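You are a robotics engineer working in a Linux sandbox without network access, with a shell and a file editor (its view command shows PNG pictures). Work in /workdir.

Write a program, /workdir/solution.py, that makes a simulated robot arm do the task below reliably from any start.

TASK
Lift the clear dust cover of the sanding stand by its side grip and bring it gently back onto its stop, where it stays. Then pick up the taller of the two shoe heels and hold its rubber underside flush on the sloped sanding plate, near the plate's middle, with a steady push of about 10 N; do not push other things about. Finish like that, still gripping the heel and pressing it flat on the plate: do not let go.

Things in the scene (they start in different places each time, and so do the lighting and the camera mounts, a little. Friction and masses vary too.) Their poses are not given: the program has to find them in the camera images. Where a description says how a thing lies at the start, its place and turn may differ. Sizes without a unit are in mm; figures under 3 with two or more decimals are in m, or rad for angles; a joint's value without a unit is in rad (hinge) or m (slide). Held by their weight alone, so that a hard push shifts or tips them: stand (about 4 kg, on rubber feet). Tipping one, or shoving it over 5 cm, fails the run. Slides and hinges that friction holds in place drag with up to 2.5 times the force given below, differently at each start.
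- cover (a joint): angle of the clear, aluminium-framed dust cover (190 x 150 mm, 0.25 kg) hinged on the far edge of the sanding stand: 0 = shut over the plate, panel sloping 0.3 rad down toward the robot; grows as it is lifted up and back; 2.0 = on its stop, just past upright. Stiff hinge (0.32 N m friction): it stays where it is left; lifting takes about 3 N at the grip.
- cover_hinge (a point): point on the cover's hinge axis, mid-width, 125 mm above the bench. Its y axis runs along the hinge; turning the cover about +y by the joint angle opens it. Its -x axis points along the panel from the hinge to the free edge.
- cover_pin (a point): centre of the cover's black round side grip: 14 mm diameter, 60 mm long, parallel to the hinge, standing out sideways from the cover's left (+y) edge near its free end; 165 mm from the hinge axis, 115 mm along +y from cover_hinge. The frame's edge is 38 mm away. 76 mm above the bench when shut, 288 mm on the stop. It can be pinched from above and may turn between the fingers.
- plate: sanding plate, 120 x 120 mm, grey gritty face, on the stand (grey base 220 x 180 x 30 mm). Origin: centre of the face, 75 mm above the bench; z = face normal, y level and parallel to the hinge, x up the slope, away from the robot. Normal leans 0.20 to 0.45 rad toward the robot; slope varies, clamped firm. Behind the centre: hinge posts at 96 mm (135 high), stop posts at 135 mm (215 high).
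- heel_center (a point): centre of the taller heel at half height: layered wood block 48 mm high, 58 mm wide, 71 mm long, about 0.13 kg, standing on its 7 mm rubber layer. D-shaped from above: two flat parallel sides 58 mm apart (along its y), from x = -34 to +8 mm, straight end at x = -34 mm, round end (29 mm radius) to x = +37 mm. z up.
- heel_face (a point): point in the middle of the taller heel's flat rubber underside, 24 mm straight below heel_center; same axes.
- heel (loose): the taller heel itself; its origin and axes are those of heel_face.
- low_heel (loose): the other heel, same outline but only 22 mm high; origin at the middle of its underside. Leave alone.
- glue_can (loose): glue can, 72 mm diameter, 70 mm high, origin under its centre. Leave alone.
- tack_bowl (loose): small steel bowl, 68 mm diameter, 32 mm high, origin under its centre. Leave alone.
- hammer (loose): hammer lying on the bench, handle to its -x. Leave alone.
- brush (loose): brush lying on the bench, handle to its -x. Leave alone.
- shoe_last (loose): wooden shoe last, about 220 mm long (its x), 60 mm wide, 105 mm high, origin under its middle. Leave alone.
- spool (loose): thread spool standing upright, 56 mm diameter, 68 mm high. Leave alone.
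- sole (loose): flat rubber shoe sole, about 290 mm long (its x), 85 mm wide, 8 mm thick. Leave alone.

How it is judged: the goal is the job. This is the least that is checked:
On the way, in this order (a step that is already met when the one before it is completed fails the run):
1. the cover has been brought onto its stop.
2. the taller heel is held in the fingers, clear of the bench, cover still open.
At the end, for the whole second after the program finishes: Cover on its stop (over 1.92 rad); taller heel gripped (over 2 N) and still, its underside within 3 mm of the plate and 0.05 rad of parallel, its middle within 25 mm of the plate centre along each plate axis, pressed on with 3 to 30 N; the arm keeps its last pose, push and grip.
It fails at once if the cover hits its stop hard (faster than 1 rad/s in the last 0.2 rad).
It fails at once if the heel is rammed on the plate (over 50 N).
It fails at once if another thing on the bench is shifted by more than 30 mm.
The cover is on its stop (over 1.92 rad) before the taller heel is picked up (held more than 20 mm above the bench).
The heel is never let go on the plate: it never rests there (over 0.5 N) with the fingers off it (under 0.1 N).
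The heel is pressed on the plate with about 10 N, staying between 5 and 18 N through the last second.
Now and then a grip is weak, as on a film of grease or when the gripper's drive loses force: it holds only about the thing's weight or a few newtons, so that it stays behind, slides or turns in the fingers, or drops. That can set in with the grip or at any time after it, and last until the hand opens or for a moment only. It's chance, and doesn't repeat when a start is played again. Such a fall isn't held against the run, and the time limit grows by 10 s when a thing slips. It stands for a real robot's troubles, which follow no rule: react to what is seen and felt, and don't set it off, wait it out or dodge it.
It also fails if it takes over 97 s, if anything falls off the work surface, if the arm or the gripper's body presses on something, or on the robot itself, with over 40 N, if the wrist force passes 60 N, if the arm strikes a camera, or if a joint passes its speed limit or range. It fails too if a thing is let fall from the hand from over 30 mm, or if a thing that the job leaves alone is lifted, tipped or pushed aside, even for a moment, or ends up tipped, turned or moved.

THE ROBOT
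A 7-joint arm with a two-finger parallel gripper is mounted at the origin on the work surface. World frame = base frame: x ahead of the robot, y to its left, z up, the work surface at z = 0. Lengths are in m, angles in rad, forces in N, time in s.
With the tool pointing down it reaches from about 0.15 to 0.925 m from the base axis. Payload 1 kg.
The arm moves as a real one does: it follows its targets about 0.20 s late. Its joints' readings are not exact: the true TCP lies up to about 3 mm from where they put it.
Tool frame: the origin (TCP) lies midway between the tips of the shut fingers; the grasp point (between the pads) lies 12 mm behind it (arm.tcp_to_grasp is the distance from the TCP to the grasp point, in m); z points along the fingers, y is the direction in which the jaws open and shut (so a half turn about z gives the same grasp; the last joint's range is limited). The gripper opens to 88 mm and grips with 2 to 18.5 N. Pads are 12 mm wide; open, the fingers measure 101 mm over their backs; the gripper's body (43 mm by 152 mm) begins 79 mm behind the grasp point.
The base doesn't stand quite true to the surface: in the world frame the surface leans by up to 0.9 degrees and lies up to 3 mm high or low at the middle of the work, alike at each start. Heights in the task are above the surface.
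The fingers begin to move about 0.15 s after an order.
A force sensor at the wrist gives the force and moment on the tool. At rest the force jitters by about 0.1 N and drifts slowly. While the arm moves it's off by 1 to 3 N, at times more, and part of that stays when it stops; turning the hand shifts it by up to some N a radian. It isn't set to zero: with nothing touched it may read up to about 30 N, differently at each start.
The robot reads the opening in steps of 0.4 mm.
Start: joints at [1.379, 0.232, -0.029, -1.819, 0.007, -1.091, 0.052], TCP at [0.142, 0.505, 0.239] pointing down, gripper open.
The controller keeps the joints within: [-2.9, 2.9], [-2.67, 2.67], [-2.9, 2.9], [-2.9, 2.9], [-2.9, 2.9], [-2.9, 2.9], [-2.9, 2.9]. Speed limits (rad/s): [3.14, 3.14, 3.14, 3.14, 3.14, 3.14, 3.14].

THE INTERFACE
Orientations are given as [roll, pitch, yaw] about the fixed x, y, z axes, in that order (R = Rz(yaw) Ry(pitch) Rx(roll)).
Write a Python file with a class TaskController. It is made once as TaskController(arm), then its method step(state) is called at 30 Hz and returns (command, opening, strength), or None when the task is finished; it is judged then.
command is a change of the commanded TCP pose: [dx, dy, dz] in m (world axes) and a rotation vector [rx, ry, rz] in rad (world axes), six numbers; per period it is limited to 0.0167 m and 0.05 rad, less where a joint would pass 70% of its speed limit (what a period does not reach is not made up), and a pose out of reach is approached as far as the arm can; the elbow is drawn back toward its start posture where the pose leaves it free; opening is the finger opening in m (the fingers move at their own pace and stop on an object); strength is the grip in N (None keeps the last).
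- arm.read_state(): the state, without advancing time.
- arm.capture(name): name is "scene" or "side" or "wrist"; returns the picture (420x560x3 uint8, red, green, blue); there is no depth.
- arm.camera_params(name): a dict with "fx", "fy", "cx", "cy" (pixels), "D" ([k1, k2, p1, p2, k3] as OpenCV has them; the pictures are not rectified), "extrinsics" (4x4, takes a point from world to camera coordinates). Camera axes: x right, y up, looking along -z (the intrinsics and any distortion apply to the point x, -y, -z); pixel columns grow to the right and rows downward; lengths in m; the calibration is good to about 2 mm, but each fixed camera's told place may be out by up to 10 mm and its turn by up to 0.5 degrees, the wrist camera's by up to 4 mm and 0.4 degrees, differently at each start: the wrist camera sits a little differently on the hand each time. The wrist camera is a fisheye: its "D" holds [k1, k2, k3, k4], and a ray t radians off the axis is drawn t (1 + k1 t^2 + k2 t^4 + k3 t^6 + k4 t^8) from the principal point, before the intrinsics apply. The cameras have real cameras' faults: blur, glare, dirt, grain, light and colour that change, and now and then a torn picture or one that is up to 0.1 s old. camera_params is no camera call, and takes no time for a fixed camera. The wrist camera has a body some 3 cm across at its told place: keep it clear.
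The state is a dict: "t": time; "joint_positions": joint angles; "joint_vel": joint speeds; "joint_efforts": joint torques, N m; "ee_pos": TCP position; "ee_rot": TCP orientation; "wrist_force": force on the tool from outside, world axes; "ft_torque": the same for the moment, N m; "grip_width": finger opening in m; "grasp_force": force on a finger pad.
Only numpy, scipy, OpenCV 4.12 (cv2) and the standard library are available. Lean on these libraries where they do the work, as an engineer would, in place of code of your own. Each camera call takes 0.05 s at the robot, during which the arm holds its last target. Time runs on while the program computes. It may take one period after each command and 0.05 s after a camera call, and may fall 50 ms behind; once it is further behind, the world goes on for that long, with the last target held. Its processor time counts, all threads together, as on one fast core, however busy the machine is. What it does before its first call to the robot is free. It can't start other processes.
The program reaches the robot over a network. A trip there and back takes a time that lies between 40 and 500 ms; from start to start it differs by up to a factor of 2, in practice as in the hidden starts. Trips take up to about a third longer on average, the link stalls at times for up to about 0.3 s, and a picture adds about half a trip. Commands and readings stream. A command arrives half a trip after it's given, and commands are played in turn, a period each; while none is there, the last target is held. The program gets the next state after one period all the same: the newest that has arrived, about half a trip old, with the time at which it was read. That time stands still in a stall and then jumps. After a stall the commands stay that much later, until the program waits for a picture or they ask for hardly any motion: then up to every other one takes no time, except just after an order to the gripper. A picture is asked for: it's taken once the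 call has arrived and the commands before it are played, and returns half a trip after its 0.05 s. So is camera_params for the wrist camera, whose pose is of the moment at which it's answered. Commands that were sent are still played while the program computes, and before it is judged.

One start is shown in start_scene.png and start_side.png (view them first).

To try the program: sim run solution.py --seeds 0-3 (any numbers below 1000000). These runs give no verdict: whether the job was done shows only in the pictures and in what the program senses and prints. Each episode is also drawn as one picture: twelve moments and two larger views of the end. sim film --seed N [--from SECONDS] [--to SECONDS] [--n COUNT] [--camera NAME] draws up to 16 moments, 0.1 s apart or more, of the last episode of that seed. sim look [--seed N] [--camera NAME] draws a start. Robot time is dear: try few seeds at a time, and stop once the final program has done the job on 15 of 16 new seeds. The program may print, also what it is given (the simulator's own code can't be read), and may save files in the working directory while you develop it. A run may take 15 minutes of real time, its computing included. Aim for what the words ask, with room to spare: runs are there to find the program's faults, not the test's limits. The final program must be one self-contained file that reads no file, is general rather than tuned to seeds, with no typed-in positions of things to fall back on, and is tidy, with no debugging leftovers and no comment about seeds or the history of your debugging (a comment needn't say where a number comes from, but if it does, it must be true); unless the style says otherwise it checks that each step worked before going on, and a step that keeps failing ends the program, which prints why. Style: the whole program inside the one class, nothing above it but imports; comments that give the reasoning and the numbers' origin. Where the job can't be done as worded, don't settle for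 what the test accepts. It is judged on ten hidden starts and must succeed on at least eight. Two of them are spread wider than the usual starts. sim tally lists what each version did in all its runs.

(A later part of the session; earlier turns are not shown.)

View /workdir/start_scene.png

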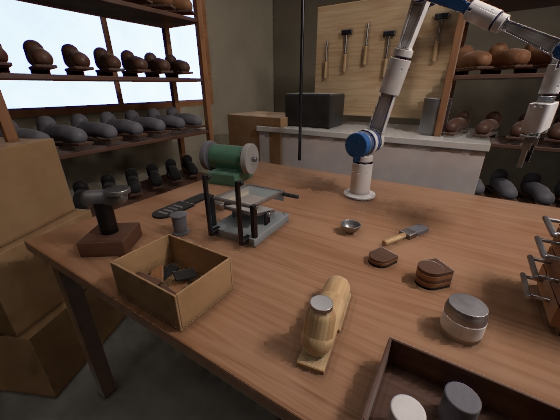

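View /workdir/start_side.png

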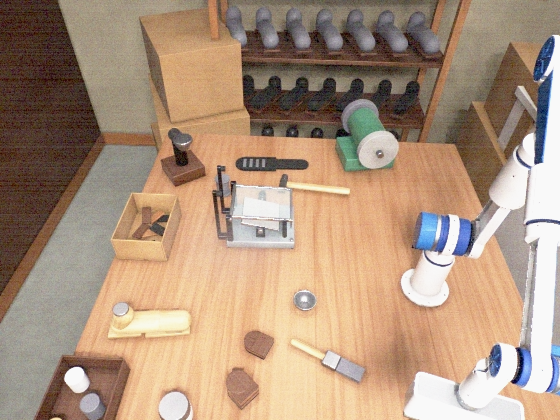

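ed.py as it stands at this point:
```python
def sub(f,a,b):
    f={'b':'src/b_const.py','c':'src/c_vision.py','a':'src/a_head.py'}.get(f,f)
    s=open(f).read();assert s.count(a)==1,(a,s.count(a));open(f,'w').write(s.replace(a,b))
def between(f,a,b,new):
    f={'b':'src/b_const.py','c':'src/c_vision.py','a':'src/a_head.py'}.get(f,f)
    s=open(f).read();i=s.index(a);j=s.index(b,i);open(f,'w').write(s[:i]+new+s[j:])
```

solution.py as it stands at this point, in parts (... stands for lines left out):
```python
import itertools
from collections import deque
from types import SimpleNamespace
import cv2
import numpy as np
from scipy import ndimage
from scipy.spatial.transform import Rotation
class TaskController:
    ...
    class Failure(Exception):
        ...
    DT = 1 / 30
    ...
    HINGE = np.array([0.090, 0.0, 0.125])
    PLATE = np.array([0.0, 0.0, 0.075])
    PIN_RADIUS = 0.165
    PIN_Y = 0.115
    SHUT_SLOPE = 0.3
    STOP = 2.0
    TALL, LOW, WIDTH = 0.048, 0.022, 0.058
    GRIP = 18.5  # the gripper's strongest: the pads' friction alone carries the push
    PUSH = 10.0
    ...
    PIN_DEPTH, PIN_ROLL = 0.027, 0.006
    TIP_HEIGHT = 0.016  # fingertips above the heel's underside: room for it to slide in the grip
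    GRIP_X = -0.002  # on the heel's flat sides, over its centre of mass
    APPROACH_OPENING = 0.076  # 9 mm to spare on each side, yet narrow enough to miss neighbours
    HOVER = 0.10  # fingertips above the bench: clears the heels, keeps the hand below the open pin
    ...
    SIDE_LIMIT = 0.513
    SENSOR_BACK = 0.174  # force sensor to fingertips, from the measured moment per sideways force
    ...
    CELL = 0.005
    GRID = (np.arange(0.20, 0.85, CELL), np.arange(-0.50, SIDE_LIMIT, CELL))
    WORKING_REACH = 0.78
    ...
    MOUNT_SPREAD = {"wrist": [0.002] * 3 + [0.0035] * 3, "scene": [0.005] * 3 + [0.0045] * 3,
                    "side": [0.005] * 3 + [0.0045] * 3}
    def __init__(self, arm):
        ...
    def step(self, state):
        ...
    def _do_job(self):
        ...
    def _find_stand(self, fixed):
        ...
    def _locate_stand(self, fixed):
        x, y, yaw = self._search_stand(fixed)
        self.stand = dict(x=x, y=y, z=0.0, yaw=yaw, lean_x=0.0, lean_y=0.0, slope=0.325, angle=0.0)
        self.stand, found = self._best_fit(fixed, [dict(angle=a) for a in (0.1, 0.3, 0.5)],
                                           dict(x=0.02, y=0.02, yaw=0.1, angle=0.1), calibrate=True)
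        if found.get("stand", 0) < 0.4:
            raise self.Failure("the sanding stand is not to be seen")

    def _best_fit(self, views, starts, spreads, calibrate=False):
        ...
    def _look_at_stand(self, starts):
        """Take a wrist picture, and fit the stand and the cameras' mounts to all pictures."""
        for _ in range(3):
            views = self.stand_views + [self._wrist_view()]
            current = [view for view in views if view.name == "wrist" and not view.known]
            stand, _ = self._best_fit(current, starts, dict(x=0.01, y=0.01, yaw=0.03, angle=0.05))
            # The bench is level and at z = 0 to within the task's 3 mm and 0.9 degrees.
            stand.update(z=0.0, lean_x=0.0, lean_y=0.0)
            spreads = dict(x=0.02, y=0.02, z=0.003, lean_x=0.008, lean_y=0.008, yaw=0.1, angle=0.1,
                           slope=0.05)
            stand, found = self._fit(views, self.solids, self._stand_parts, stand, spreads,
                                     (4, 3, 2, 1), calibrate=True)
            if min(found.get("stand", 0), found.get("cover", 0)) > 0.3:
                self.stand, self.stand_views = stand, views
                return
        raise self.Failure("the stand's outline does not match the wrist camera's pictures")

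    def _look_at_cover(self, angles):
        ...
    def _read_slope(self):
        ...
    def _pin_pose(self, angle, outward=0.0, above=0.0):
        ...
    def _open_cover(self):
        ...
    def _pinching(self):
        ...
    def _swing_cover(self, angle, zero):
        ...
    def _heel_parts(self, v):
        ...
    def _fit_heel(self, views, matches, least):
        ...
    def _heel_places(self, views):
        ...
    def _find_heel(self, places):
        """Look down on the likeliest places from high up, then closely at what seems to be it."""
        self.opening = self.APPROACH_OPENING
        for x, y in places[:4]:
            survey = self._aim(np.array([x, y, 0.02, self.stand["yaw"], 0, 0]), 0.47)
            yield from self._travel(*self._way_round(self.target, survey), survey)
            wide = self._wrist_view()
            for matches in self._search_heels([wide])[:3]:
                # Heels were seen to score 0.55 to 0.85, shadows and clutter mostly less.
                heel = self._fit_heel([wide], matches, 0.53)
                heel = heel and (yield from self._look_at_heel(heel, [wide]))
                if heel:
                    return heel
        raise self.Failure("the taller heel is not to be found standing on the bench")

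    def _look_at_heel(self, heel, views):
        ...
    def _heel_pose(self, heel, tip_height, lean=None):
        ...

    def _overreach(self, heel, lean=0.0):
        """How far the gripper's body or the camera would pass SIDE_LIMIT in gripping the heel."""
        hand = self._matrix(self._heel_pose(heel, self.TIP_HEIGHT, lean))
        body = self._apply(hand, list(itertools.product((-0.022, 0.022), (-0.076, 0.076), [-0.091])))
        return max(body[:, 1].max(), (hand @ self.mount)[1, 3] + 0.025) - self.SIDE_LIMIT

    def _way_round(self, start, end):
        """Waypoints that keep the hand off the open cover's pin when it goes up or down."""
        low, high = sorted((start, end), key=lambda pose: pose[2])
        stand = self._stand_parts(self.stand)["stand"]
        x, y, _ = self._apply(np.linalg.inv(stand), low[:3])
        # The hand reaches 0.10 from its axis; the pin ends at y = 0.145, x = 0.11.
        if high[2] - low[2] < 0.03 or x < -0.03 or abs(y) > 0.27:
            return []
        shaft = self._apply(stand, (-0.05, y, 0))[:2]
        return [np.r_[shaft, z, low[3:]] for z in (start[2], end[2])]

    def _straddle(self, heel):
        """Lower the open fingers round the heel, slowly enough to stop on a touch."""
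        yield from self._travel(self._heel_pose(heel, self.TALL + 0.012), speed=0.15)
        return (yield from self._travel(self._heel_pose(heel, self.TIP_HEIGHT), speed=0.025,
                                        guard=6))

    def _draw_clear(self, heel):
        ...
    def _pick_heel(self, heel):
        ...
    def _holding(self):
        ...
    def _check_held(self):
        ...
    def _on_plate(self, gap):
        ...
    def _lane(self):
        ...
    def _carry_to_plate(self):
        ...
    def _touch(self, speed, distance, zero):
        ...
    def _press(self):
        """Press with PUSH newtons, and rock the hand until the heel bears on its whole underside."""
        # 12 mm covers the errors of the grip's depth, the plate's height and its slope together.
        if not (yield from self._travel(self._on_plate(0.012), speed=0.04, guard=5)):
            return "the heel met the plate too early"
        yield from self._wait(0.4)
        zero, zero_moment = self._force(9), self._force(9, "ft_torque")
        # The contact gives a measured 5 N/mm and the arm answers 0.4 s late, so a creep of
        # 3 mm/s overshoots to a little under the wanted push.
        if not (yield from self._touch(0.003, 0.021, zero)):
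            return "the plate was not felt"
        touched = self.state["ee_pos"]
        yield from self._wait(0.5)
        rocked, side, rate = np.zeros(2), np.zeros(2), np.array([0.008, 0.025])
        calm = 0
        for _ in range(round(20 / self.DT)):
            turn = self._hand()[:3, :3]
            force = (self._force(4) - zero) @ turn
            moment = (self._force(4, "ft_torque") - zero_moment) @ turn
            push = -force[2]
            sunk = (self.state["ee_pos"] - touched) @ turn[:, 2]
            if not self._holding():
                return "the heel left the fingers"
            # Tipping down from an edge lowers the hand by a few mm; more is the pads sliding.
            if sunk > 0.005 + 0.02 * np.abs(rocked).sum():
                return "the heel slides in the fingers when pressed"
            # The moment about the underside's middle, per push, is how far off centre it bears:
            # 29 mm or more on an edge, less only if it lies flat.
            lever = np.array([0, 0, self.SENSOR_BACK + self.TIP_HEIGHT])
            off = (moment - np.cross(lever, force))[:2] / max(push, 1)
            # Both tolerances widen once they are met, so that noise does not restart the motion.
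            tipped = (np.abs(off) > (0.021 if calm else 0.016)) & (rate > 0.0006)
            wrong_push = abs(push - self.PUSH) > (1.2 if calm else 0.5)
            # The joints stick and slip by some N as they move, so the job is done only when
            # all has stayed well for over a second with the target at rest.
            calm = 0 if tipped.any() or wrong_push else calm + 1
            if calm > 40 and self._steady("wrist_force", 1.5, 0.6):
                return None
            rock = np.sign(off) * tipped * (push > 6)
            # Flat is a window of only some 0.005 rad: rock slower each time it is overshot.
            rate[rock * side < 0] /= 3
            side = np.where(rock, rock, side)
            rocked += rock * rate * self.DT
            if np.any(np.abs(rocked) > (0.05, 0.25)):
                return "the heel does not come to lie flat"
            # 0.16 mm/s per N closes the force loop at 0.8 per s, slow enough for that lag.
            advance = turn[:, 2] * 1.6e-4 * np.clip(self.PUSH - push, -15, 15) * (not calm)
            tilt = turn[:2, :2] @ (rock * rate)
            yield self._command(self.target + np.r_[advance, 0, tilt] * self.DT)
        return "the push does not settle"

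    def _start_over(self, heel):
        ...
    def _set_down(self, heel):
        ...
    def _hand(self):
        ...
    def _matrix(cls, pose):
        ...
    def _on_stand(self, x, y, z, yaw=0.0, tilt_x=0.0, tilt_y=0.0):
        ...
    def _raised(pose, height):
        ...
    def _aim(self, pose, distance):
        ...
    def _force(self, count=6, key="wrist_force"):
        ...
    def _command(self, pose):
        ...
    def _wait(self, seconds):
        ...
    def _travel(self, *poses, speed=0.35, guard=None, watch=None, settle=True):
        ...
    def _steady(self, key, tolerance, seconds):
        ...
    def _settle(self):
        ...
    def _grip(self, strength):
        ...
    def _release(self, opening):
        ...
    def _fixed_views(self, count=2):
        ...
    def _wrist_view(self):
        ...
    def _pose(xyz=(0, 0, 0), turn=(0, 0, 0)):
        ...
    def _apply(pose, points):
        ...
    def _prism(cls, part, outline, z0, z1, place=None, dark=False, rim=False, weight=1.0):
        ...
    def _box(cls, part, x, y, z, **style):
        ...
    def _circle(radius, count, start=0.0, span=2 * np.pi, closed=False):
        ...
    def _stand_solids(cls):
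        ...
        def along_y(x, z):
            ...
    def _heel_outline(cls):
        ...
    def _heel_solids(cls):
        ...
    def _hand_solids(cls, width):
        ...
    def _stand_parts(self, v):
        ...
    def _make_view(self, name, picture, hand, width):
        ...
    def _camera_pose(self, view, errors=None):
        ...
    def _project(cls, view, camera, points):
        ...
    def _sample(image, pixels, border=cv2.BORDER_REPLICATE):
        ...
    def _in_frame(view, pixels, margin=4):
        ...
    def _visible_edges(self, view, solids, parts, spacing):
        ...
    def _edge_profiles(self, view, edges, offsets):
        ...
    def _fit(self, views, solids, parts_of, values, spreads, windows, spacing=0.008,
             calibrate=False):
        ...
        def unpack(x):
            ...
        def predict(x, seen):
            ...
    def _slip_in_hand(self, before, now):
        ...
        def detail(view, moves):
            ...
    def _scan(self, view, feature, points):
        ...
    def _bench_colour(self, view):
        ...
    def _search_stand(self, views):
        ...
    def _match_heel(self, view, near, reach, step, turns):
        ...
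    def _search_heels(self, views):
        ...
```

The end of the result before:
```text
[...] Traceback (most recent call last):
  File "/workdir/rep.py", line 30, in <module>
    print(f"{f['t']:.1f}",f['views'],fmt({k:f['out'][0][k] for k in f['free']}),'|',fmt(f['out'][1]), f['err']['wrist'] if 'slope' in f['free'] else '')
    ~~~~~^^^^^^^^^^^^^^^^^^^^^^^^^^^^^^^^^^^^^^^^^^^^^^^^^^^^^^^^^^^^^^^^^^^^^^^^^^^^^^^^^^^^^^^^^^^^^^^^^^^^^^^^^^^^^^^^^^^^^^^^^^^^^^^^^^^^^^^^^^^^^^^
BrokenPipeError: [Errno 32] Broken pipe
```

```bash
cd /workdir; python3 rep.py s9_0 >/dev/null; sim film --seed 9 --from 35 --to 38 --n 16
```

View /workdir/pics/film_34_9.png

View /workdir/o0.png

```text
picture: /workdir/pics/part_1_9.png
```

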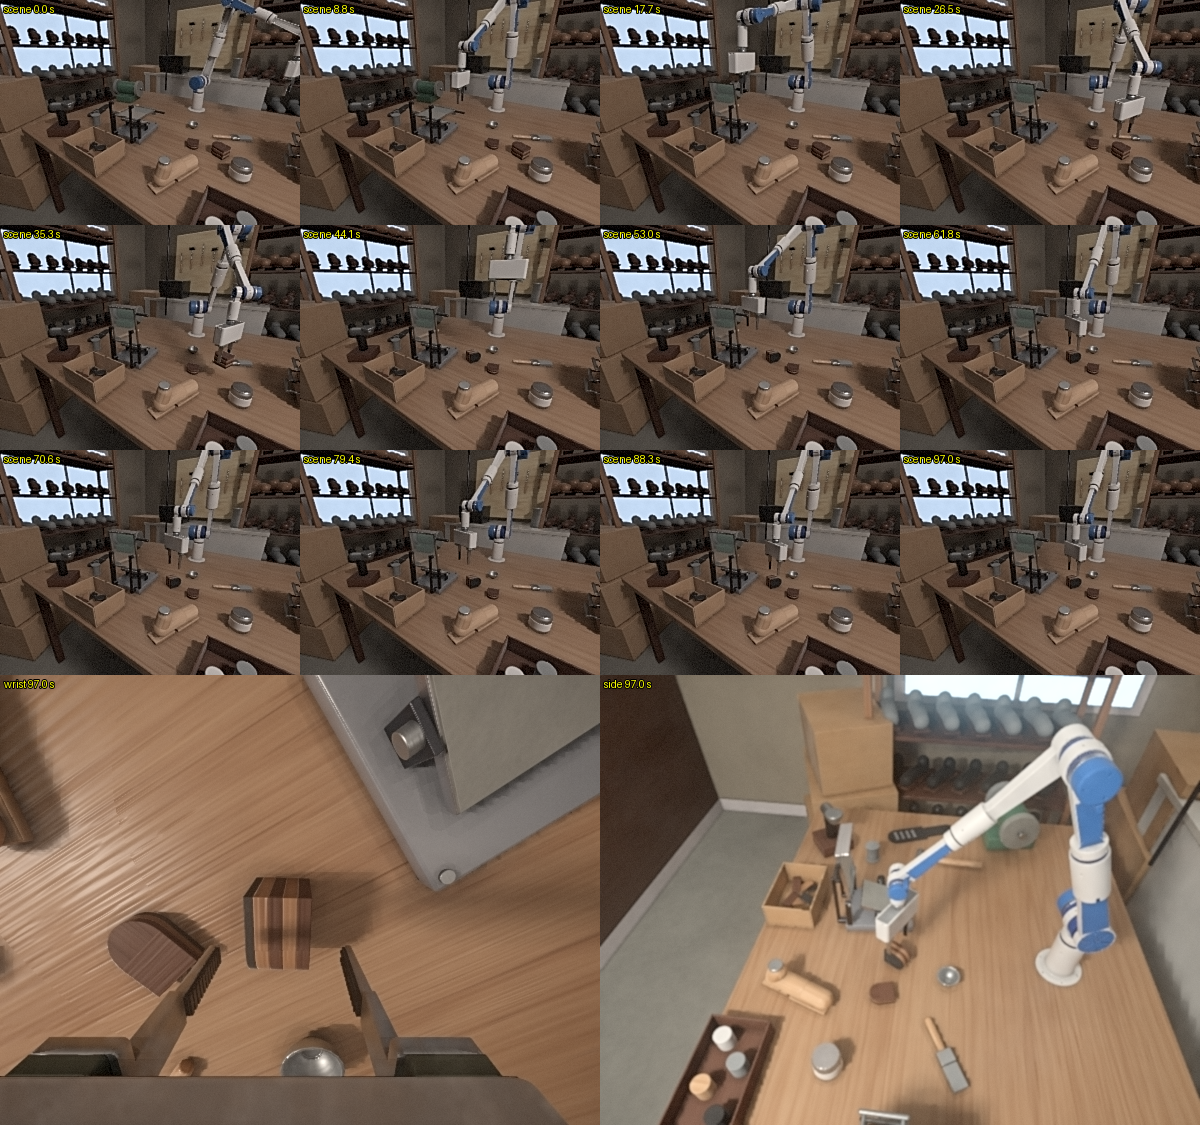

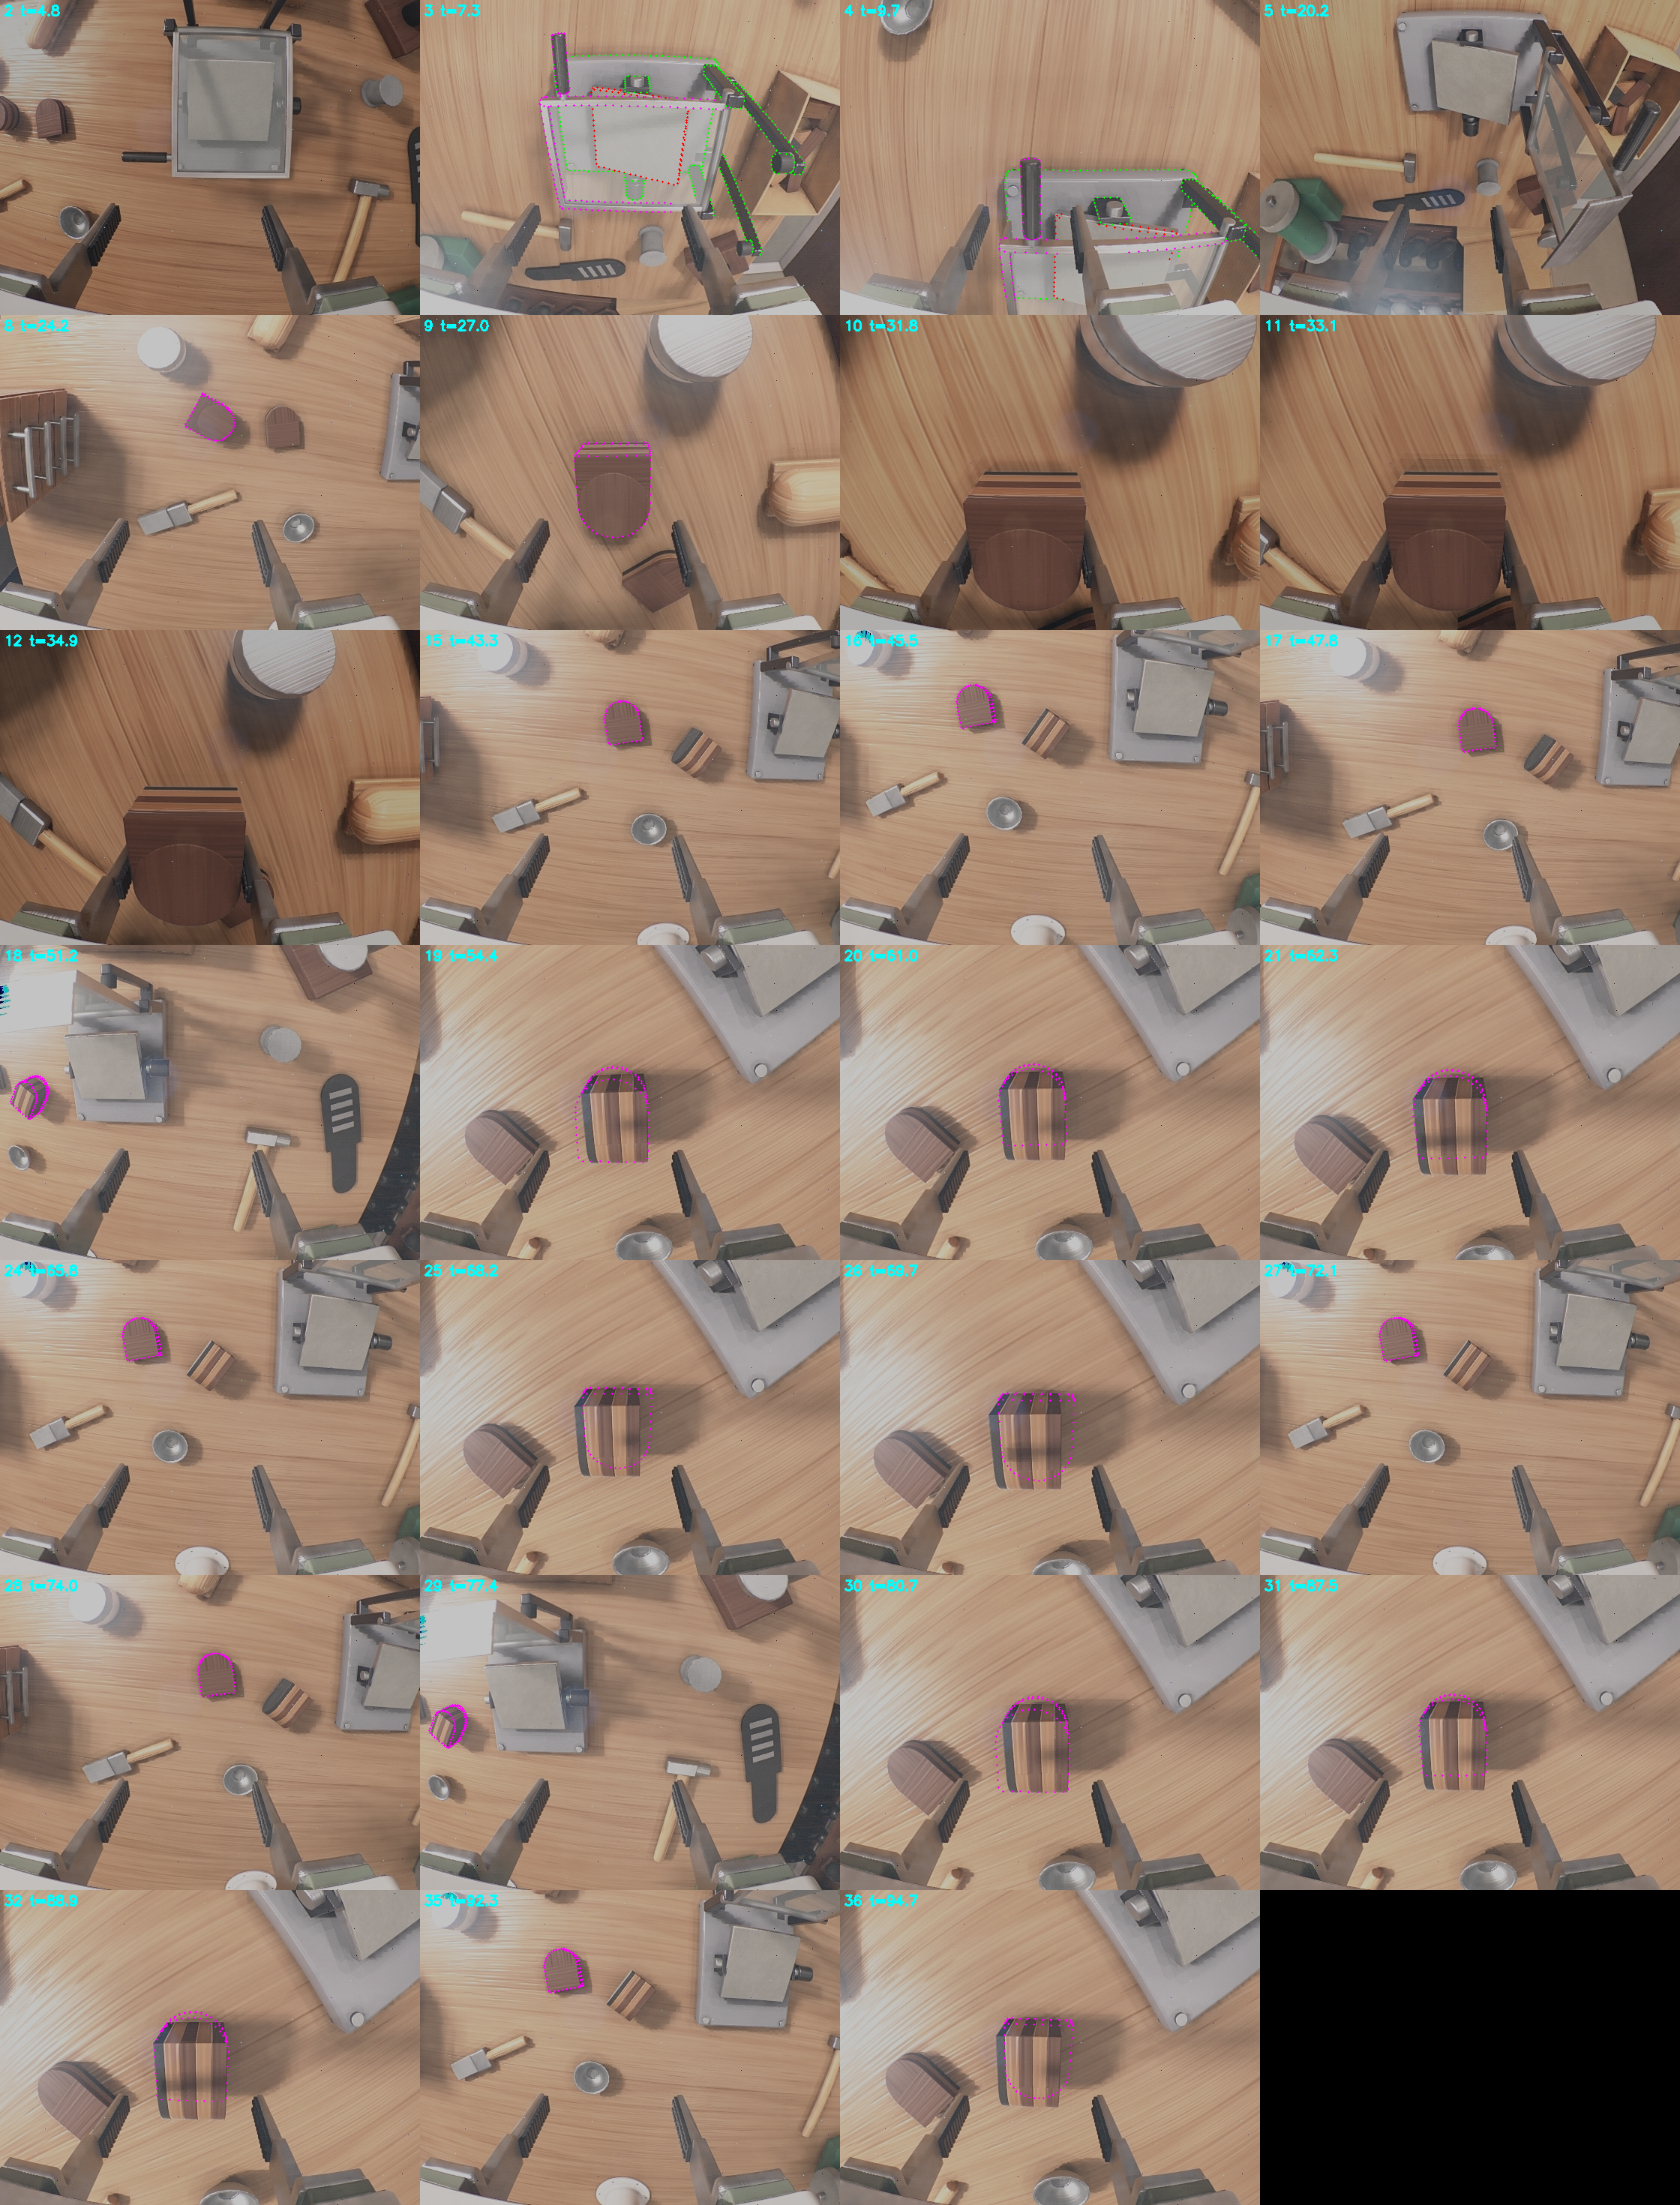

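```bash
cd /workdir; python3 - <<'E'
from ed import *
between('b','    def _way_round','    def _straddle','''    def _way_round(self, start, end):
        """Waypoints that change height straight up or down, away from the open cover's pin."""
        low, high = sorted((start, end), key=lambda pose: pose[2])
        if high[2] - low[2] < 0.03:
            return []
        stand = self._stand_parts(self.stand)["stand"]
        x, y, _ = self._apply(np.linalg.inv(stand), low[:3])
        # The hand reaches 0.11 from its axis; the raised pin ends at x = 0.11, y = 0.145.
        shaft = self._apply(stand, (min(x, -0.04) if abs(y) < 0.27 else x, y, 0))[:2]
        return [np.r_[shaft, z, low[3:]] for z in (start[2], end[2])]

''')
sub('b','0, 0]), 0.47)','0, 0]), 0.48)')
sub('b','''[dict(angle=a) for a in (0.1, 0.3, 0.5)],
                                           dict(x=0.02''','''starts,
                                           dict(x=0.02''')
sub('b','''        self.stand, found = self._best_fit(fixed''','''        starts = [dict(angle=angle) for angle in np.arange(0.05, 0.7, 0.12)]  # it may be ajar
        self.stand, found = self._best_fit(fixed''')
sub('b','round(20 / self.DT)','round(16 / self.DT)')
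E
python3 -c "
import glob
open('solution.py','w').write(''.join(open(f).read() for f in sorted(glob.glob('src/*.py'))).rstrip()+'\n')"; awk 'length>100{print FILENAME": "FNR}' src/*.py; wc -l solution.py; cat src/b_const.py
```

```text
src/b_const.py: 264
src/b_const.py: 366
src/b_const.py: 500
src/c_vision.py: 74
src/c_vision.py: 296
src/c_vision.py: 300
src/c_vision.py: 400
1028 solution.py
    GRIP = 18.5  # the gripper's strongest: the pads' friction alone carries the push
    PUSH = 10.0
    # The turning pin rolls toward the fingertips, by a measured 6 mm per rad, so it is held deep.
    PIN_DEPTH, PIN_ROLL = 0.027, 0.006
    TIP_HEIGHT = 0.016  # fingertips above the heel's underside: room for it to slide in the grip
    GRIP_X = -0.002  # on the heel's flat sides, over its centre of mass
    APPROACH_OPENING = 0.076  # 9 mm to spare on each side, yet narrow enough to miss neighbours
    HOVER = 0.10  # fingertips above the bench: clears the heels, keeps the hand below the open pin
    # The cell's left boundary for the hand: a fixed cabinet's handles begin at y = 0.525
    # (triangulated from wrist pictures) and are as high as the gripper's body at a pick.
    SIDE_LIMIT = 0.513
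    SENSOR_BACK = 0.174  # force sensor to fingertips, from the measured moment per sideways force

    # Searched area: the bench ahead of the base, out to where the arm can still tilt its hand.
    CELL = 0.005
    GRID = (np.arange(0.20, 0.85, CELL), np.arange(-0.50, SIDE_LIMIT, CELL))
    WORKING_REACH = 0.78
    # Standard deviations of the cameras' mounting errors (m, rad): half the task's limits.
    MOUNT_SPREAD = {"wrist": [0.002] * 3 + [0.0035] * 3, "scene": [0.005] * 3 + [0.0045] * 3,
                    "side": [0.005] * 3 + [0.0045] * 3}

    def __init__(self, arm):
        self.arm = arm
        self.solids = self._stand_solids()
        self.heel_solids = self._heel_solids()
        self.state = arm.read_state()
        self.recent = deque([self.state], maxlen=30)
        # The commanded pose: x, y, z, yaw, and the tilt from pointing down about world x and y.
        self.target = np.r_[self.state["ee_pos"], self.state["ee_rot"][2], 0, 0]
        self.opening, self.strength = 0.088, self.GRIP
        self.lenses = {name: arm.camera_params(name) for name in self.MOUNT_SPREAD}
        self.mount = np.linalg.inv(self.lenses["wrist"]["extrinsics"] @ self._hand())
        self.camera_errors = {name: np.zeros(6) for name in self.lenses}
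        self.stand = None
        self.stand_views = []
        self.gripped = None  # the wrist view of the heel as it was gripped
        self.carried = False  # whether the hand has left the heel's place with it
        self.job = self._do_job()

    def step(self, state):
        self.state = state
        self.recent.append(state)
        try:
            return next(self.job), self.opening, self.strength
        except StopIteration:
            print("Done: cover on its stop, heel pressed flush on the plate.")
        except self.Failure as why:
            print(f"Stopped: {why}.")
        return None

    # ------------------------------------------------------------------ the job

    def _do_job(self):
        fixed = self._fixed_views()
        yield from self._find_stand(fixed)
        yield from self._open_cover()
        self._read_slope()
        heel = yield from self._find_heel(self._heel_places(fixed))
        for tries_left in reversed(range(4)):
            heel = yield from self._draw_clear(heel)
            trouble = yield from self._pick_heel(heel)
            trouble = trouble or (yield from self._carry_to_plate())
            trouble = trouble or (yield from self._press())
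            if not trouble:
                return
            if not tries_left:
                raise self.Failure(trouble)
            print(f"Trying again: {trouble}.")
            heel = yield from self._start_over(heel)

    # ------------------------------------------------------------------ the cover

    def _find_stand(self, fixed):
        self._locate_stand(fixed)
        # Two views a quarter turn apart also tell how the camera sits on the hand.
        front = self._aim(self._on_stand(0, 0.02, 0.09, tilt_y=-0.2), 0.38)
        yield from self._travel(self._raised(self.target, front[2]), front)
        self.stand_views += [*fixed, self._wrist_view()]
        yield from self._travel(self._aim(self._on_stand(0, 0.05, 0.09, np.pi / 2, -0.3), 0.31))
        # The fixed cameras may be out by 15 mm, more than the gap between neighbouring edges.
        x, y = self.stand["x"], self.stand["y"]
        self._look_at_stand([dict(x=x + dx, y=y + dy)
                             for dx, dy in itertools.product((-0.009, 0, 0.009), repeat=2)])

    def _locate_stand(self, fixed):
        x, y, yaw = self._search_stand(fixed)
        self.stand = dict(x=x, y=y, z=0.0, yaw=yaw, lean_x=0.0, lean_y=0.0, slope=0.325, angle=0.0)
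        starts = [dict(angle=angle) for angle in np.arange(0.05, 0.7, 0.12)]  # it may be ajar
        self.stand, found = self._best_fit(fixed, starts,
                                           dict(x=0.02, y=0.02, yaw=0.1, angle=0.1), calibrate=True)
        if found.get("stand", 0) < 0.4:
            raise self.Failure("the sanding stand is not to be seen")

    def _best_fit(self, views, starts, spreads, calibrate=False):
        """Fit the stand from several starts and keep the one that finds most of its edges."""
        return max((self._fit(views, self.solids, self._stand_parts, {**self.stand, **start},
                              spreads, (4, 2), 0.012, calibrate) for start in starts),
                   key=lambda fit: sum(fit[1].values()))

    def _look_at_stand(self, starts):
        """Take a wrist picture, and fit the stand and the cameras' mounts to all pictures."""
        for _ in range(3):
            views = self.stand_views + [self._wrist_view()]
            current = [view for view in views if view.name == "wrist" and not view.known]
            stand, _ = self._best_fit(current, starts, dict(x=0.01, y=0.01, yaw=0.03, angle=0.05))
            # The bench is level and at z = 0 to within the task's 3 mm and 0.9 degrees.
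            stand.update(z=0.0, lean_x=0.0, lean_y=0.0)
            spreads = dict(x=0.02, y=0.02, z=0.003, lean_x=0.008, lean_y=0.008, yaw=0.1, angle=0.1,
                           slope=0.05)
            stand, found = self._fit(views, self.solids, self._stand_parts, stand, spreads,
                                     (4, 3, 2, 1), calibrate=True)
            if min(found.get("stand", 0), found.get("cover", 0)) > 0.3:
                self.stand, self.stand_views = stand, views
                return
        raise self.Failure("the stand's outline does not match the wrist camera's pictures")

    def _look_at_cover(self, angles):
        """See at which of these angles the cover was left, and whether the stand moved with it."""
        for view in self.stand_views:
            view.known = view.known or {k: v for k, v in self.stand.items() if k != "slope"}
        views = [self._wrist_view(), *self._fixed_views(1)]
        shift = dict(x=0.005, y=0.005, yaw=0.02)
        stand, _ = self._best_fit(views, [dict(angle=a) for a in angles], dict(shift, angle=0.1))
        self.stand, _ = self._fit(views, self.solids, self._stand_parts, stand,
                                  dict(shift, angle=0.1), (6, 4, 2, 1))
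        self.stand_views += views

    def _read_slope(self):
        """The plate is grey on grey, so every slope in the task's range is tried as a start."""
        starts = [dict(slope=slope) for slope in np.linspace(0.22, 0.43, 6)]
        stand, _ = self._best_fit(self.stand_views, starts, dict(slope=0.05))
        self.stand["slope"] = np.clip(stand["slope"], 0.20, 0.45)

    def _pin_pose(self, angle, outward=0.0, above=0.0):
        """Hand pose that pinches the pin from above, with the camera on the side off the cover."""
        rise, radius = angle - self.SHUT_SLOPE, self.PIN_RADIUS + outward
        x, _, z = self.HINGE + radius * np.array([-np.cos(rise), 0, np.sin(rise)])
        return self._on_stand(x, self.PIN_Y + 0.002, z - self.PIN_DEPTH + above, np.pi / 2)

    def _open_cover(self):
        for _ in range(4):
            self.opening = 0.05
            above = self._pin_pose(self.stand["angle"], above=0.05)
            yield from self._travel(self._raised(above, self.target[2]), above)
            self._look_at_stand([{}])
            start = angle = self.stand["angle"]
            if (yield from self._travel(self._pin_pose(angle), speed=0.08, guard=8)):
                zero = self._force()
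                yield from self._grip(12.0)
                if self._pinching():
                    angle = yield from self._swing_cover(angle, zero)
            # A pin that slipped out may have left the cover anywhere on the way.
            lowest = angle - 0.1 if self._pinching() else start - 0.1
            yield from self._release(0.05)
            # The side view shows both the cover's angle and the plate's slope best.
            side = self._aim(self._on_stand(0, 0, 0.12, np.pi / 2, -0.55), 0.37)
            yield from self._travel(self._raised(self.target, side[2] + 0.02), side)
            self._look_at_cover(np.arange(angle, lowest, -0.08))
            if self.stand["angle"] > self.STOP - 0.03:
                return
            print(f"Trying again: the cover is at {self.stand['angle']:.2f} rad.")
        raise self.Failure("the cover could not be brought onto its stop")

    def _pinching(self):
        return abs(self.state["grip_width"] - 0.014) < 0.004  # the pin's diameter

    def _swing_cover(self, angle, zero):
        """Lead the pin round the hinge until the stop is felt. Returns the angle reached."""
        turn = self._stand_parts(self.stand)["stand"][:3, :3]
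        start, outward, rate = angle, 0.0, 0.0
        drag = deque([5.0], maxlen=15)  # until measured: the stiffest hinge, 0.8 N m at the pin
        while angle < self.STOP + 0.05:
            rise = angle - self.SHUT_SLOPE
            force = (self._force(3) - zero) @ turn
            pull = force @ (-np.cos(rise), 0, np.sin(rise))
            resistance = -force @ (np.sin(rise), 0, np.cos(rise))
            if not self._pinching() or np.linalg.norm(force) > 16:
                break
            if angle < self.STOP - 0.05:
                drag.append(resistance)
            elif resistance > np.median(drag) + 2.0:
                break
            # Give way along the radius, beyond the sensor's 2 N of error in motion.
            outward += 3e-4 * (pull - np.clip(pull, -2, 2)) * self.DT
            # Some 14 N at the raised pin would shift the stand, so the swing waits for a radial
            # load to ease, and meets the stop at 4.5 mm/s.
            rate = min(rate + 1.2 * self.DT, np.interp(abs(pull), (4, 8), (0.55, 0.1)),
                       max(0.027, 2.0 * (self.STOP - 0.005 - angle)))
            angle += rate * self.DT
            yield self._command(self._pin_pose(angle, outward, self.PIN_ROLL * (angle - start)))
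        # The target runs ahead of the hand; taking that back eases the push on the stop.
        yield self._command(self._pin_pose(angle - 0.3 * rate, outward,
                                           self.PIN_ROLL * (angle - start)))
        return angle

    # ------------------------------------------------------------------ the heel

    def _heel_parts(self, v):
        stretch = np.diag([1, 1, v["height"] / self.TALL, 1])
        return {"heel": self._pose((v["x"], v["y"], v["z"]), (0, 0, v["yaw"])) @ stretch}

    def _fit_heel(self, views, matches, least):
        """The heel that fits best, if it is the taller one and that share of its outline shows."""
        spreads = dict(x=0.01, y=0.01, z=0.003, yaw=0.2)
        fits = [self._fit(views, self.heel_solids, self._heel_parts,
                          dict(x=x, y=y, z=0.0, yaw=yaw, height=height), spreads, (4, 2, 1), 0.005)
                for _, x, y, yaw in matches for height in (self.TALL, self.LOW)]
        heel, found = max(fits, key=lambda fit: fit[1].get("heel", 0))
        genuine = found.get("heel", 0) > least and heel["y"] < self.SIDE_LIMIT
        return heel if genuine and heel["height"] == self.TALL else None

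    def _heel_places(self, views):
        return [matches[0][1:3] for matches in self._search_heels(views)]

    def _find_heel(self, places):
        """Look down on the likeliest places from high up, then closely at what seems to be it."""
        self.opening = self.APPROACH_OPENING
        for x, y in places[:4]:
            survey = self._aim(np.array([x, y, 0.02, self.stand["yaw"], 0, 0]), 0.48)
            yield from self._travel(*self._way_round(self.target, survey), survey)
            wide = self._wrist_view()
            for matches in self._search_heels([wide])[:3]:
                # Heels were seen to score 0.55 to 0.85, shadows and clutter mostly less.
                heel = self._fit_heel([wide], matches, 0.53)
                heel = heel and (yield from self._look_at_heel(heel, [wide]))
                if heel:
                    return heel
        raise self.Failure("the taller heel is not to be found standing on the bench")

    def _look_at_heel(self, heel, views):
        """Refine a heel's place from just above it; a second height shifts any glare."""
        near = np.array([heel["x"], heel["y"], heel["z"]])
        for height in (self.HOVER, self.HOVER - 0.02):
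            above = self._heel_pose(heel, height)
            yield from self._travel(*self._way_round(self.target, above), above)
            view = self._wrist_view()
            # Glare on its top can spoil the match, so where it was last seen is tried as well.
            matches = [(0, heel["x"], heel["y"], heel["yaw"]),
                       *self._match_heel(view, near, 0.02, 0.002, 48)]
            seen = self._fit_heel(views + [view], matches, 0.43)
            if seen:
                return seen
        return None

    def _heel_pose(self, heel, tip_height, lean=None):
        """Hand pose across the heel's flat sides, the way round that is nearer the stand's yaw.

        Unless a lean is given, the hand leans just enough to stay inside SIDE_LIMIT.
        """
        if lean is None:
            lean = next((lean for lean in np.arange(0, 0.3, 0.05)
                         if self._overreach(heel, lean) <= 0), 0.3)
        yaw = self.stand["yaw"] + (heel["yaw"] - self.stand["yaw"] + np.pi / 2) % np.pi - np.pi / 2
        pose = np.r_[self._apply(self._heel_parts(heel)["heel"], (self.GRIP_X, 0, self.TALL)),
                     yaw, self.stand["lean_x"] + lean, self.stand["lean_y"]]
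        # It leans about a point 13 mm under the heel's top, and is raised for the lower finger.
        pose[2] -= 0.013
        depth = self.TALL - 0.013 - tip_height - 0.02 * lean
        return pose + np.r_[depth * self._matrix(pose)[:3, 2], 0, 0, 0]

    def _overreach(self, heel, lean=0.0):
        """How far the gripper's body or the camera would pass SIDE_LIMIT in gripping the heel."""
        hand = self._matrix(self._heel_pose(heel, self.TIP_HEIGHT, lean))
        body = self._apply(hand, list(itertools.product((-0.022, 0.022), (-0.076, 0.076), [-0.091])))
< truncated lines 273-281 >
... self._apply(np.linalg.inv(stand), low[:3])
        # The hand reaches 0.11 from its axis; the raised pin ends at x = 0.11, y = 0.145.
        shaft = self._apply(stand, (min(x, -0.04) if abs(y) < 0.27 else x, y, 0))[:2]
        return [np.r_[shaft, z, low[3:]] for z in (start[2], end[2])]

    def _straddle(self, heel):
        """Lower the open fingers round the heel, slowly enough to stop on a touch."""
        yield from self._travel(self._heel_pose(heel, self.TALL + 0.012), speed=0.15)
        return (yield from self._travel(self._heel_pose(heel, self.TIP_HEIGHT), speed=0.025,
                                        guard=6))

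    def _draw_clear(self, heel):
        """A heel too near the cabinet for an upright hand is first drawn in with a leaning one."""
        for tries_left in reversed(range(4)):
            if self._overreach(heel) <= 0:
                return heel
            if not tries_left:
                raise self.Failure("the heel could not be drawn clear of the cabinet")
            shift = self._overreach(heel) + 0.012
            self.opening = 0.088
            if (yield from self._straddle(heel)):
                yield from self._grip(8.0)
                steps = ((0, 0.005), (shift, 0.005), (shift, 0.001))
                yield from self._travel(*(self.target + (0, -dy, dz, 0, 0, 0) for dy, dz in steps),
                                        speed=0.04)
                heel = {**heel, "y": heel["y"] - shift}
                yield from self._release(0.088)
            back = -0.05 * self._matrix(self.target)[:3, 2]
            yield from self._travel(self.target + np.r_[back, 0, 0, 0], speed=0.1, settle=False)
            heel = yield from self._start_over(heel)

    def _pick_heel(self, heel):
        """This and the next steps return what went wrong, or None."""
        if not (yield from self._straddle(heel)):
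            return "the hand touched something on the way down to the heel"
        if abs((yield from self._grip(self.GRIP)) - self.WIDTH) > 0.004:
            return "the fingers did not close on the heel's flat sides"
        self.gripped = self._wrist_view()
        self.gripped.turned = np.cos(heel["yaw"] - self.target[3]) < 0
        # Checked at 15 mm, from where a heel that slips out still lands upright, then at the top.
        for height in (self.TIP_HEIGHT + 0.015, self.HOVER):
            yield from self._travel(self._heel_pose(heel, height), speed=0.12)
            trouble = self._check_held()
            if trouble:
                return trouble
        return None

    def _holding(self):
        return abs(self.state["grip_width"] - self.WIDTH) < 0.006

    def _check_held(self):
        if not self._holding():
            return "the heel left the fingers"
        slide, pitch = self._slip_in_hand(self.gripped, self._wrist_view())
        if abs(slide) > 0.005 or abs(pitch) > 0.1:
            return "the heel moved in the fingers"
        if self._force(3, "grasp_force") < self.GRIP / 3:
            return "the grip has lost its force"
        return None

    def _on_plate(self, gap):
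        """Hand pose that holds the heel's underside this far over the plate's middle.

        The jaws lie along the plate's level axis, so that an error in the slope, the least
        certain angle, is one by which the heel can turn between the pads.
        """
        plate = self._stand_parts(self.stand)["plate"]
        normal = plate[:3, 2]
        tilt = np.cross((0, 0, 1), normal)[:2] * np.arccos(normal[2]) / np.hypot(*normal[:2])
        return np.r_[self._apply(plate, (0, 0, self.TIP_HEIGHT + gap)), self.stand["yaw"], tilt]

    def _lane(self):
        """Waypoints from beside the stand to over the plate, in front of the open cover."""
        over = self._on_plate(0.03)
        # The hand tilts late: tilted near the base, the wrist is almost straight, thus singular.
        return [self._on_stand(-0.07, 0.19, self.HOVER + 0.01),
                np.r_[self._on_stand(-0.04, 0.11, 0.135)[:4], over[4:] / 3], over]

    def _carry_to_plate(self):
        self.carried = True
        yield from self._travel(*self._lane(), speed=0.25, watch=self._holding)
        return self._check_held()

    def _touch(self, speed, distance, zero):
        """Creep along the fingers until a touch is felt. False if there is none that far on."""
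        forward = self._matrix(self.target)[:3, 2]
        for _ in range(round(distance / speed / self.DT)):
            if (zero - self._force(2)) @ forward > 1.5:
                return True
            yield self._command(self.target + np.r_[forward * speed * self.DT, 0, 0, 0])
        return False

    def _press(self):
        """Press with PUSH newtons, and rock the hand until the heel bears on its whole underside."""
        # 12 mm covers the errors of the grip's depth, the plate's height and its slope together.
        if not (yield from self._travel(self._on_plate(0.012), speed=0.04, guard=5)):
            return "the heel met the plate too early"
        yield from self._wait(0.4)
        zero, zero_moment = self._force(9), self._force(9, "ft_torque")
        # The contact gives a measured 5 N/mm and the arm answers 0.4 s late, so a creep of
        # 3 mm/s overshoots to a little under the wanted push.
        if not (yield from self._touch(0.003, 0.021, zero)):
            return "the plate was not felt"
        touched = self.state["ee_pos"]
        yield from self._wait(0.5)
        rocked, side, rate = np.zeros(2), np.zeros(2), np.array([0.008, 0.025])
        calm = 0
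        for _ in range(round(16 / self.DT)):
            turn = self._hand()[:3, :3]
            force = (self._force(4) - zero) @ turn
            moment = (self._force(4, "ft_torque") - zero_moment) @ turn
            push = -force[2]
            sunk = (self.state["ee_pos"] - touched) @ turn[:, 2]
            if not self._holding():
                return "the heel left the fingers"
            # Tipping down from an edge lowers the hand by a few mm; more is the pads sliding.
            if sunk > 0.005 + 0.02 * np.abs(rocked).sum():
                return "the heel slides in the fingers when pressed"
            # The moment about the underside's middle, per push, is how far off centre it bears:
            # 29 mm or more on an edge, less only if it lies flat.
            lever = np.array([0, 0, self.SENSOR_BACK + self.TIP_HEIGHT])
            off = (moment - np.cross(lever, force))[:2] / max(push, 1)
            # Both tolerances widen once they are met, so that noise does not restart the motion.
            tipped = (np.abs(off) > (0.021 if calm else 0.016)) & (rate > 0.0006)
            wrong_push = abs(push - self.PUSH) > (1.2 if calm else 0.5)
            # The joints stick and slip by some N as they move, so the job is done only when
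            # all has stayed well for over a second with the target at rest.
            calm = 0 if tipped.any() or wrong_push else calm + 1
            if calm > 40 and self._steady("wrist_force", 1.5, 0.6):
                return None
            rock = np.sign(off) * tipped * (push > 6)
            # Flat is a window of only some 0.005 rad: rock slower each time it is overshot.
            rate[rock * side < 0] /= 3
            side = np.where(rock, rock, side)
            rocked += rock * rate * self.DT
            if np.any(np.abs(rocked) > (0.05, 0.25)):
                return "the heel does not come to lie flat"
            # 0.16 mm/s per N closes the force loop at 0.8 per s, slow enough for that lag.
            advance = turn[:, 2] * 1.6e-4 * np.clip(self.PUSH - push, -15, 15) * (not calm)
            tilt = turn[:2, :2] @ (rock * rate)
            yield self._command(self.target + np.r_[advance, 0, tilt] * self.DT)
        return "the push does not settle"

    def _start_over(self, heel):
        """Put the heel back where it stood, if it is still held, let go, and find it afresh."""
        if self.carried and self._holding():
            # Never let go over the plate. The way back is slower, since the grip may be weak.
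            yield from self._travel(*self._lane()[::-1], self._heel_pose(heel, self.HOVER),
                                    speed=0.2, watch=self._holding)
            self.carried = not self._holding()
        if self.gripped and self._holding():
            yield from self._set_down(heel)
        dropped, dropped_at = self.carried, self.state["ee_pos"][:2]
        self.gripped, self.carried = None, False
        yield from self._release(self.APPROACH_OPENING)
        yield from self._travel(self._raised(self.target, self.HOVER), settle=False)
        if dropped:
            yield from self._travel(self._raised(self._lane()[0], self.target[2]))
        seen = None if dropped else (yield from self._look_at_heel(heel, []))
        return seen or (yield from self._find_heel([dropped_at]
                                                   + self._heel_places(self._fixed_views())))

    def _set_down(self, heel):
        slide, pitch = self._slip_in_hand(self.gripped, self._wrist_view())
        lowest = self.TIP_HEIGHT + slide + 0.037 * abs(np.sin(pitch))
        yield from self._travel(self._heel_pose(heel, lowest + 0.006), speed=0.12)
        yield from self._touch(0.008, 0.01, self._force())

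    # ------------------------------------------------------------------ moving and feeling

    def _hand(self):
        """The hand's pose as the robot reads it."""
        return self._pose(self.state["ee_pos"],
                          Rotation.from_euler("xyz", self.state["ee_rot"]).as_rotvec())

    @classmethod
    def _matrix(cls, pose):
        return (cls._pose(pose[:3], (*pose[4:], 0)) @ cls._pose(turn=(0, 0, pose[3]))
                @ cls._pose(turn=(np.pi, 0, 0)))

    def _on_stand(self, x, y, z, yaw=0.0, tilt_x=0.0, tilt_y=0.0):
        """A hand pose given in the stand's frame."""
        stand = self._stand_parts(self.stand)["stand"]
        return np.r_[self._apply(stand, (x, y, z)), self.stand["yaw"] + yaw,
                     stand[:2, :2] @ (tilt_x, tilt_y)]

    @staticmethod
    def _raised(pose, height):
        return np.r_[pose[:2], max(pose[2], height), pose[3:]]

    def _aim(self, pose, distance):
        """Back off from a pose until the camera sees its point above the fingers, this far away."""
        point = self._apply(self.mount, distance * np.array([0, np.sin(0.19), -np.cos(0.19)]))
        return np.r_[pose[:3] - self._matrix(pose)[:3, :3] @ point, pose[3:]]

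    def _force(self, count=6, key="wrist_force"):
        return np.mean([state[key] for state in list(self.recent)[-count:]], 0)

    def _command(self, pose):
        turn = self._matrix(pose)[:3, :3] @ self._matrix(self.target)[:3, :3].T
        change = np.r_[pose[:3] - self.target[:3], Rotation.from_matrix(turn).as_rotvec()]
        self.target = np.array(pose)
        return change

    def _wait(self, seconds):
        for _ in range(round(seconds / self.DT)):
            yield np.zeros(6)

    def _travel(self, *poses, speed=0.35, guard=None, watch=None, settle=True):
        """Move through the poses, rounding the corners.

        Stops short and returns False if the force changes by more than guard, or watch() fails.
        """
        corners = np.array([self.target, *poses])
        legs = np.diff(corners, axis=0)
        # 1.2 rad/s of the hand keeps the joints under the controller's 2.2 rad/s.
        times = np.r_[0, np.cumsum(np.maximum(np.linalg.norm(legs[:, :3], axis=1) / speed,
                                              np.linalg.norm(legs[:, 3:], axis=1) / 1.2) + 1e-6)]
        ticks = np.arange(-7, times[-1] / self.DT + 8) * self.DT
        path = np.stack([np.interp(ticks, times, column) for column in corners.T], 1)
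        path = ndimage.convolve1d(path, np.hanning(15) / np.hanning(15).sum(), 0, mode="nearest")
        zero = self._force()
        for command in itertools.chain(map(self._command, path), self._settle() if settle else ()):
            yield command
            touched = guard and np.linalg.norm(self._force(3) - zero) > guard
            if touched or (watch and not watch()):
                # The target runs ahead of the hand: take it back to just above where that was.
                yield from self._travel(np.r_[self.state["ee_pos"] + (0, 0, 0.005), self.target[3:]])
                return False
        return True

    def _steady(self, key, tolerance, seconds):
        """Whether a reading has stayed within the tolerance for that long."""
        values = [state[key] for state in self.recent if state["t"] >= self.state["t"] - seconds]
        fresh = self.state["t"] > self.recent[-2]["t"]
        return fresh and len(values) > 2 and np.ptp(values, axis=0).max() < tolerance

    def _settle(self):
        """Wait for the arm to arrive, making up for motion that the controller left out."""
        for _ in range(3):
            for tick in range(90):
                goal, hand = self._matrix(self.target), self._hand()
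                miss = goal[:3, 3] - hand[:3, 3]
                twist = Rotation.from_matrix(goal[:3, :3] @ hand[:3, :3].T).as_rotvec()
                if np.linalg.norm(miss) < 0.003 and np.linalg.norm(twist) < 0.01:
                    if self._steady("ee_pos", 4e-4, 0.11):
                        return
                elif tick > 40 and self._steady("ee_pos", 4e-4, 0.4):
                    break
                yield np.zeros(6)
            if np.linalg.norm(miss) > 0.05:
                break
            for _ in range(15):
                yield np.r_[miss, twist] / 15
        raise self.Failure("the arm does not reach its target")

    def _grip(self, strength):
        """Close the fingers and return the width at which they stop."""
        self.opening, self.strength = 0.0, strength
        start, opened = self.state["t"], self.state["grip_width"]
        while self.state["t"] < start + 3:
            yield np.zeros(6)
            if self.state["grip_width"] < opened - 0.003 and self._steady("grip_width", 5e-4, 0.2):
                break
        return self.state["grip_width"]

    def _release(self, opening):
        self.opening = opening
        start = self.state["t"]
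        while self.state["grip_width"] < opening - 0.006:
            if self.state["t"] > start + 3:
                raise self.Failure("the fingers do not open")
            yield np.zeros(6)

    def _fixed_views(self, count=2):
        """A view from each fixed camera, averaged over some pictures against the grain."""
        return [self._make_view(name, np.mean([self.arm.capture(name) for _ in range(count)], 0),
                                None, None) for name in ("scene", "side")]

    def _wrist_view(self):
        picture = self.arm.capture("wrist")
        self.state = self.arm.read_state()
        return self._make_view("wrist", picture, self._hand(), self.state["grip_width"])
```

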